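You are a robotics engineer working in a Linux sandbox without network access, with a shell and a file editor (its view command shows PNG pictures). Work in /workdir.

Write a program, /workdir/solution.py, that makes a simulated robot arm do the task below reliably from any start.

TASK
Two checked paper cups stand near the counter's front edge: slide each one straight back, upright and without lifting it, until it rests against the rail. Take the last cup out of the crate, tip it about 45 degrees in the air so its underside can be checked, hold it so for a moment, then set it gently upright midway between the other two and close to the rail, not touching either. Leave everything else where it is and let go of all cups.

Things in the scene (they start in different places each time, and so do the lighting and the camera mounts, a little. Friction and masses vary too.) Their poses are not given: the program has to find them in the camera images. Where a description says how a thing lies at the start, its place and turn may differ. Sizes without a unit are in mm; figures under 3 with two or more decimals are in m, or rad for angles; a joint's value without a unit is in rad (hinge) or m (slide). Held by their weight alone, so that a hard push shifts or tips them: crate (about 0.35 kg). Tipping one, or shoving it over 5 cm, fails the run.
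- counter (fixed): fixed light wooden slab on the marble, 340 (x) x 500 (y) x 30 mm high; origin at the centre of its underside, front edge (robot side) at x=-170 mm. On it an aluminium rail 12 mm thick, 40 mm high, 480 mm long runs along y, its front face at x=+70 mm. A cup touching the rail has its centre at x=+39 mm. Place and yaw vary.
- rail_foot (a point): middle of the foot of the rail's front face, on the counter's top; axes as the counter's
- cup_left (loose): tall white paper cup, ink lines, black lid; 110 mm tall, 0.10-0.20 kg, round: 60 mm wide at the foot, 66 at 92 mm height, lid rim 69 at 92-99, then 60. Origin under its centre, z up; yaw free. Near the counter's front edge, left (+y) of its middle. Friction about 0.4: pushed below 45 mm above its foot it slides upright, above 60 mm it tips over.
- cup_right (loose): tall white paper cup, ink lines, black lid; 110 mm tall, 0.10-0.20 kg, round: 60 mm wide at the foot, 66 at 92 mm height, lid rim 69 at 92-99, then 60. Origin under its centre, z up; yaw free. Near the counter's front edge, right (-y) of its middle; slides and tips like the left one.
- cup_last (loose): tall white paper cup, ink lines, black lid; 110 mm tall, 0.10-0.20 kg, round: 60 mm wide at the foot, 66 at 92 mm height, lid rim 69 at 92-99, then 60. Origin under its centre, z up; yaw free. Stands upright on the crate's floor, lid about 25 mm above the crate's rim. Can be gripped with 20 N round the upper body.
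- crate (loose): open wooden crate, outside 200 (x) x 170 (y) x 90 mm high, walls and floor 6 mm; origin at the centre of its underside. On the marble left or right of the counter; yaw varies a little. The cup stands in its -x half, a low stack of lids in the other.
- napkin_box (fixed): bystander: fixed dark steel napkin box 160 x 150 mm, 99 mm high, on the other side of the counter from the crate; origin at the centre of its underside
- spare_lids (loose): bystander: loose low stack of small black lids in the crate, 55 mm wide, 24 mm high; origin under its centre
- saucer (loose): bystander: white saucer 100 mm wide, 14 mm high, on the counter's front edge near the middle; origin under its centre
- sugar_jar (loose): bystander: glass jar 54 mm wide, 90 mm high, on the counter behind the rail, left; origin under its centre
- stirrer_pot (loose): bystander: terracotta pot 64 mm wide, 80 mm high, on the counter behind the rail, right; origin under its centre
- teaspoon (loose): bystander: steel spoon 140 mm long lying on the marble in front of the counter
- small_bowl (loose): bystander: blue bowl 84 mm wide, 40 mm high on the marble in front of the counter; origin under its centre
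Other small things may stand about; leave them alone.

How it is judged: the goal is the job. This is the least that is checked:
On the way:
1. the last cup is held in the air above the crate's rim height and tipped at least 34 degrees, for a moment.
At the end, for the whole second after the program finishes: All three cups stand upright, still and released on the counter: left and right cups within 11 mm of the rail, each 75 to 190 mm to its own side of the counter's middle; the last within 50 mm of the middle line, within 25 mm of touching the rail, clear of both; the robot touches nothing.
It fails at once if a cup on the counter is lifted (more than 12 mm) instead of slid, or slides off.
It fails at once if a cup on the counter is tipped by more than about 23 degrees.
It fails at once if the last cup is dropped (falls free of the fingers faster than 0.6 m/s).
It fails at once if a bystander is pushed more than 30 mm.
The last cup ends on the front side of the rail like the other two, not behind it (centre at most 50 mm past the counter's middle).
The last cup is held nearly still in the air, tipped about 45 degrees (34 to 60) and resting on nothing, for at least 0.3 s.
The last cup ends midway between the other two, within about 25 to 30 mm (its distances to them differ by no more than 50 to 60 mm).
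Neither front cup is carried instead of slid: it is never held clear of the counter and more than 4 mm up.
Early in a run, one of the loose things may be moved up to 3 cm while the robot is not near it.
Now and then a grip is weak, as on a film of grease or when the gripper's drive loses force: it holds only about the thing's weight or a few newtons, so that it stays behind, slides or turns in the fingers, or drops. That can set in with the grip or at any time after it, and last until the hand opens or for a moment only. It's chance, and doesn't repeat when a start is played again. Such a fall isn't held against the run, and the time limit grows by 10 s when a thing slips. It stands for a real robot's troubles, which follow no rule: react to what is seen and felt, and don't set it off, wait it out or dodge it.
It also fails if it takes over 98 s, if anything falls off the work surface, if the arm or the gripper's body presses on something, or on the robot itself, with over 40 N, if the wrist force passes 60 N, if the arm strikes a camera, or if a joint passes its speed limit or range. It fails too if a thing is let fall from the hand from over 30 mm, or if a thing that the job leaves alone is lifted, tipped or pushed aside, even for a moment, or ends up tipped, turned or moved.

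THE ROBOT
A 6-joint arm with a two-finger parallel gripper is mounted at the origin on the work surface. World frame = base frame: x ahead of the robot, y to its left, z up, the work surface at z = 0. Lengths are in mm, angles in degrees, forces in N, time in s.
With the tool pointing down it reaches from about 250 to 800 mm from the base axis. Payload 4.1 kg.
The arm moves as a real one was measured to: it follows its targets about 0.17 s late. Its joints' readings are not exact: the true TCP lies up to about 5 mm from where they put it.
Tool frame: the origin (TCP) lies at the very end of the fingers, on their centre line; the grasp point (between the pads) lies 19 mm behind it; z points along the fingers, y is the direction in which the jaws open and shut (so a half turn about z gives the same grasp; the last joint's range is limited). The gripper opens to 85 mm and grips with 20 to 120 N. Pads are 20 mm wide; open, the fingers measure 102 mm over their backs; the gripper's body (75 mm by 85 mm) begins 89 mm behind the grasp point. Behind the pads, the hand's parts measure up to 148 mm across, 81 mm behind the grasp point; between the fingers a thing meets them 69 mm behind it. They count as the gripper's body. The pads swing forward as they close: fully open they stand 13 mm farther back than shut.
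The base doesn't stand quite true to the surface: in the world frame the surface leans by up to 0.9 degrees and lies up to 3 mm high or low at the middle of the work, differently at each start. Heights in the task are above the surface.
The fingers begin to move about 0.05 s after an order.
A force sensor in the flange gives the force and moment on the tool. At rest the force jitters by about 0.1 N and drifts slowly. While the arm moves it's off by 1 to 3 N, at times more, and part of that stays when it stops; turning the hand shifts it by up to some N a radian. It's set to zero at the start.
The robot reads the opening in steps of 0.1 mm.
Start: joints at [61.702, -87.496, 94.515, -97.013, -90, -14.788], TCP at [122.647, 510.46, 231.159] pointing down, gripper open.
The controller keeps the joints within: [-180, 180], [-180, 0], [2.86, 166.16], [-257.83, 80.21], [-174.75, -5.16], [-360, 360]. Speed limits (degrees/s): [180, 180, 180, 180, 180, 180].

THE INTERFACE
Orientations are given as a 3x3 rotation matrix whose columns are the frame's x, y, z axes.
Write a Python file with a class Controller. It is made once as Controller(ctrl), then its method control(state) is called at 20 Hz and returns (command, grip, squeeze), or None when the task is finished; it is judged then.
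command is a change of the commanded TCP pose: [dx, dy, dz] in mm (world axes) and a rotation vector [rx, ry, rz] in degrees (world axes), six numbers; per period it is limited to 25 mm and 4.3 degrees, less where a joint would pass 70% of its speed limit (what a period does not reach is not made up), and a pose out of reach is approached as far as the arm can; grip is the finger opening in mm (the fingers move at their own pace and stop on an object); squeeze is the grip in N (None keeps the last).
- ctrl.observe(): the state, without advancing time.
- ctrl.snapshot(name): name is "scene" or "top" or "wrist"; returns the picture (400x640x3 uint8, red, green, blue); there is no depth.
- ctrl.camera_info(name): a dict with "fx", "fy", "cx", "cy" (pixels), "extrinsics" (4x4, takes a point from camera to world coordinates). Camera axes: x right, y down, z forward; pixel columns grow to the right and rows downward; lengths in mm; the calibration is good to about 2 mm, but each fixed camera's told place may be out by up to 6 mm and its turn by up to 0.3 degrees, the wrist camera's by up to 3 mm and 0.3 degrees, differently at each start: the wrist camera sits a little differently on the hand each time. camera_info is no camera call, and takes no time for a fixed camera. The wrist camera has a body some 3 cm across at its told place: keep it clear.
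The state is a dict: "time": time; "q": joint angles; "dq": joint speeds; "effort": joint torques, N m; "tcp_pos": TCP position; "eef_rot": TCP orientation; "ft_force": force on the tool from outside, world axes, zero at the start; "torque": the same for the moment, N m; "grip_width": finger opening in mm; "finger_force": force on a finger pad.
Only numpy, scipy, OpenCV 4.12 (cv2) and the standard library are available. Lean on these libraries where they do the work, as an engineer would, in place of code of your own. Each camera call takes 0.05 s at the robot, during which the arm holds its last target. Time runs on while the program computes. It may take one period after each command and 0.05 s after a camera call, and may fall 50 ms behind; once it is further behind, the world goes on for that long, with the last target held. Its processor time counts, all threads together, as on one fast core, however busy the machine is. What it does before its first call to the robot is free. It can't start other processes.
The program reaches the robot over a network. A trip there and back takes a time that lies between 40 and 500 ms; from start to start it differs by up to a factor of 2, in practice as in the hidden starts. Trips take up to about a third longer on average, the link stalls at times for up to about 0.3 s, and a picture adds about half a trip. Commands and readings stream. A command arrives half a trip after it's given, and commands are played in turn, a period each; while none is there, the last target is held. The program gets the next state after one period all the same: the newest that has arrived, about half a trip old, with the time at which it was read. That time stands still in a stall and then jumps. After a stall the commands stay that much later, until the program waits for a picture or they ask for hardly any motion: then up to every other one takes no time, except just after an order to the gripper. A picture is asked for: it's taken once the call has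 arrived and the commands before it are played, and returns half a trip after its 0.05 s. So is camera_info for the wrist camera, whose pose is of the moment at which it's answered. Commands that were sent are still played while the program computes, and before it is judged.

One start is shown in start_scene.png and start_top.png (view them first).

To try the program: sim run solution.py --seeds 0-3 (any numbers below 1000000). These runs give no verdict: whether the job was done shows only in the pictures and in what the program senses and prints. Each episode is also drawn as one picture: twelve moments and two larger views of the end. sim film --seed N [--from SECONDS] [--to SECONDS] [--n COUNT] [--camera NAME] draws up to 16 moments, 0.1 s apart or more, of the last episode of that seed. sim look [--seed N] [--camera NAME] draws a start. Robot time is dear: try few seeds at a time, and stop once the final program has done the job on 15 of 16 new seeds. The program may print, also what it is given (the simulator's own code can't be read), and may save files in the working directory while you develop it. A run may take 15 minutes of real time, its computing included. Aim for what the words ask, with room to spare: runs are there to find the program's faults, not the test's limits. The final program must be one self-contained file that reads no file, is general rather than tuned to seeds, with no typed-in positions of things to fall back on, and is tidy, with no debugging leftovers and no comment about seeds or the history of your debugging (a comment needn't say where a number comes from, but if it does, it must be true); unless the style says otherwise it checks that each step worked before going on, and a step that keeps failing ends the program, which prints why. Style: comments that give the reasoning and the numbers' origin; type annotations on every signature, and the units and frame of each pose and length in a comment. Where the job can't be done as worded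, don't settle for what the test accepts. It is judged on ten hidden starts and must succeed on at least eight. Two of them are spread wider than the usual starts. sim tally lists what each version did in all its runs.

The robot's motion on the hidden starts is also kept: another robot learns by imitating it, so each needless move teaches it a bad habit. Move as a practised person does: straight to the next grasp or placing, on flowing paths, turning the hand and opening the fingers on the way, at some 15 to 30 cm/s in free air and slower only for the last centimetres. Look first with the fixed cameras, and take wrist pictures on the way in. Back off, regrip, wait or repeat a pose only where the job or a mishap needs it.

View /workdir/start_scene.png

View /workdir/start_top.png

```bash
cd /workdir; ls -la; sim --help; sim run --help; sim look --help; sim film --help; nproc; python3 -c "import cv2,scipy,numpy;print(cv2.__version__,scipy.__version__,numpy.__version__)"
```

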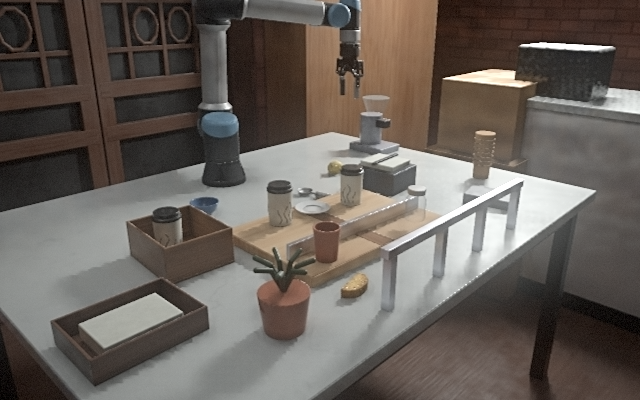

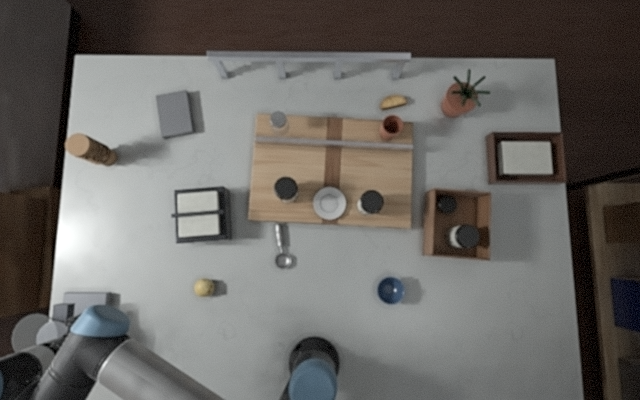

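```text
total 720
drwxr-xr-x  3 agent agent   4096 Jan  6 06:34 .
drwxr-xr-x 23 root  root    4096 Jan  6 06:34 ..
drwxr-xr-x  2 agent agent   4096 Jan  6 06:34 pics
-rw-r--r--  1 agent agent 358125 Jan  1  1970 start_scene.png
-rw-r--r--  1 agent agent 361772 Jan  1  1970 start_top.png
usage: sim [-h] {run,look,film,tally} ...

positional arguments:
  {run,look,film,tally}

options:
  -h, --help            show this help message and exit
usage: sim run [-h] [--seeds SEEDS] [--film] program

positional arguments:
  program

options:
  -h, --help     show this help message and exit
  --seeds SEEDS
  --film
usage: sim look [-h] [--seed SEED] [--camera CAMERA]

options:
  -h, --help       show this help message and exit
  --seed SEED
  --camera CAMERA
usage: sim film [-h] [--seed SEED] [--from START] [--to STOP] [--n N]
                [--camera CAMERA]

options:
  -h, --help       show this help message and exit
  --seed SEED
  --from START
  --to STOP
  --n N
  --camera CAMERA
4
4.12.0 1.16.1 2.3.5
```

```bash
cd /workdir; mkdir -p dev data; cat > dev/probe.py <<'E'
import numpy as np, pickle, os, time
class Controller:
    def __init__(s, ctrl):
        d={}
        st=ctrl.observe(); print(st)
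        for n in ("top","scene","wrist"):
            d[n]=ctrl.snapshot(n); print(n, ctrl.observe()['time'])
            d[n+'_i']=ctrl.camera_info(n); print(d[n+'_i'], ctrl.observe()['time'])
        d['st']=st
        k=len(os.listdir('/workdir/data'))
        pickle.dump(d,open(f'/workdir/data/p{time.time():.3f}.pkl','wb'))
    def control(s,st): return None
E
time sim run dev/probe.py --seeds 0-1; ls data pics; sim look --seed 2; sim look --seed 2 --camera wrist; sim tally
```

```text
seed 0: ran (2.13 s)
  peaks (forces smoothed over 0.04 s; joint_speed as a share of its limit): {'wrist_N': 0.02, 'joint_speed': 0.0}
  printed:
    {'time': 0.0, 'q': array([ 61.70136659, -87.49615571,  94.51534707, -97.01321387,
           -90.00021046, -14.78849906]), 'dq': array([ 0.05031178, -0.00840685, -0.09876884, -0.02365393, -0.06165076,
           -0.01554903]), 'effort': array([ 8.63584966e-03, -2.51905412e+01, -2.29618174e+01, -2.52354756e+00,
           -1.05374319e-02,  1.92484943e-03]), 'tcp_pos': array([122.6504241 , 510.45752632, 231.15471583]), 'eef_rot': array([[ 2.33617348e-01,  9.72328613e-01, -4.62236969e-05],
           [ 9.72328609e-01, -2.33617352e-01, -9.35999059e-05],
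           [-1.01808524e-04, -2.30780611e-05, -9.99999995e-01]]), 'ft_force': array([0., 0., 0.]), 'torque': array([-7.20445265e-05, -1.01368950e-03,  6.13191323e-04]), 'finger_force': 0.0, 'grip_width': 85.36200000000001}
    top 0.175
    {'fx': 379.11409675130557, 'fy': 379.11409675130557, 'cx': 319.2850745788615, 'cy': 194.23008329682415, 'extrinsics': array([[ 1.09768893e-02, -9.88811173e-01,  1.48768184e-01,
             3.25021826e+02],
           [-9.99907179e-01, -9.65351454e-03,  9.61473968e-03,
            -3.15650414e+01],
           [-8.07102619e-03, -1.48859915e-01, -9.88825356e-01,
             1.19605091e+03],
           [ 0.00000000e+00,  0.00000000e+00,  0.00000000e+00,
             1.00000000e+00]])} 0.175
    scene 0.4083
    {'fx': 522.3562734394593, 'fy': 522.3562734394593, 'cx': 327.0092241999098, 'cy': 201.70255256274083, 'extrinsics': array([[ 7.35984604e-01,  2.44165613e-01, -6.31434729e-01,
             1.42590456e+03],
           [ 6.76915656e-01, -2.50836313e-01,  6.92001689e-01,
            -1.05040186e+03],
           [ 1.05762572e-02, -9.36730643e-01, -3.49891190e-01,
             5.69325574e+02],
           [ 0.00000000e+00,  0.00000000e+00,  0.00000000e+00,
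             1.00000000e+00]])} 0.4083
    wrist 0.6417
    {'fx': 357.02710975926897, 'fy': 357.02710975926897, 'cx': 320.5053439095297, 'cy': 201.46275604848742, 'extrinsics': array([[ 9.72258159e-01, -2.25967293e-01, -6.04388599e-02,
             1.19696706e+02],
           [-2.33909573e-01, -9.38553851e-01, -2.53777423e-01,
             5.93659175e+02],
           [ 6.20272649e-04,  2.60874398e-01, -9.65372552e-01,
             4.19284778e+02],
           [ 0.00000000e+00,  0.00000000e+00,  0.00000000e+00,
             1.00000000e+00]])} 0.7667
seed 1: ran (2.01 s)
  peaks (forces smoothed over 0.04 s; joint_speed as a share of its limit): {'wrist_N': 0.02, 'joint_speed': 0.0}
  printed:
    {'time': 0.0, 'q': array([ 61.70205414, -87.49615571,  94.51534707, -97.01321387,
           -90.00021046, -14.78781151]), 'dq': array([-0.00764371,  0.02480728, -0.05782141, -0.03455915,  0.13529156,
            0.06035273]), 'effort': array([-3.74753329e-01, -2.46268921e+01, -2.30144619e+01, -2.54562905e+00,
           -1.62359695e-02,  4.36143126e-03]), 'tcp_pos': array([122.6442986 , 510.45899809, 231.15471583]), 'eef_rot': array([[ 2.33617348e-01,  9.72328613e-01, -4.62225737e-05],
           [ 9.72328609e-01, -2.33617352e-01, -9.36004605e-05],
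           [-1.01808801e-04, -2.30768394e-05, -9.99999995e-01]]), 'ft_force': array([0., 0., 0.]), 'torque': array([0.01174924, 0.00783237, 0.00442724]), 'finger_force': 0.0, 'grip_width': 85.36200000000001}
    top 0.15
    {'fx': 379.11409675130557, 'fy': 379.11409675130557, 'cx': 319.2850745788615, 'cy': 194.23008329682415, 'extrinsics': array([[ 1.45285676e-02, -9.89838388e-01,  1.41452768e-01,
             3.38675678e+02],
           [-9.99528488e-01, -1.82043474e-02, -2.47265908e-02,
             6.24826357e-02],
           [ 2.70503841e-02, -1.41026829e-01, -9.89636150e-01,
             1.17723721e+03],
           [ 0.00000000e+00,  0.00000000e+00,  0.00000000e+00,
             1.00000000e+00]])} 0.15
    scene 0.35
    {'fx': 522.3562734394593, 'fy': 522.3562734394593, 'cx': 327.0092241999098, 'cy': 201.70255256274083, 'extrinsics': array([[ 7.47583392e-01,  2.24312915e-01, -6.25142214e-01,
             1.41699451e+03],
           [ 6.63571550e-01, -2.92138026e-01,  6.88714869e-01,
            -1.02439363e+03],
           [-2.81401723e-02, -9.29698386e-01, -3.67245206e-01,
             5.65280484e+02],
           [ 0.00000000e+00,  0.00000000e+00,  0.00000000e+00,
             1.00000000e+00]])} 0.35
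    wrist 0.55
    {'fx': 357.02710975926897, 'fy': 357.02710975926897, 'cx': 320.5053439095297, 'cy': 201.46275604848742, 'extrinsics': array([[ 9.72258177e-01, -2.25967259e-01, -6.04386972e-02,
             1.19695596e+02],
           [-2.33909498e-01, -9.38553943e-01, -2.53777153e-01,
             5.93659585e+02],
           [ 6.20350060e-04,  2.60874098e-01, -9.65372633e-01,
             4.19285578e+02],
           [ 0.00000000e+00,  0.00000000e+00,  0.00000000e+00,
             1.00000000e+00]])} 0.6583
2 run
data:
p1799217285.738.pkl
p1799217286.253.pkl

pics:
picture: /workdir/pics/look_1.png
picture: /workdir/pics/look_2.png
version 1, dev/probe.py: 2 runs, on seeds 0-1; peak wrist force 0 N, highest fall 0 mm, largest shift of a thing to be left alone 0 mm
The program as it stands hasn't run.

real	0m5.813s
user	0m0.028s
sys	0m0.008s
```

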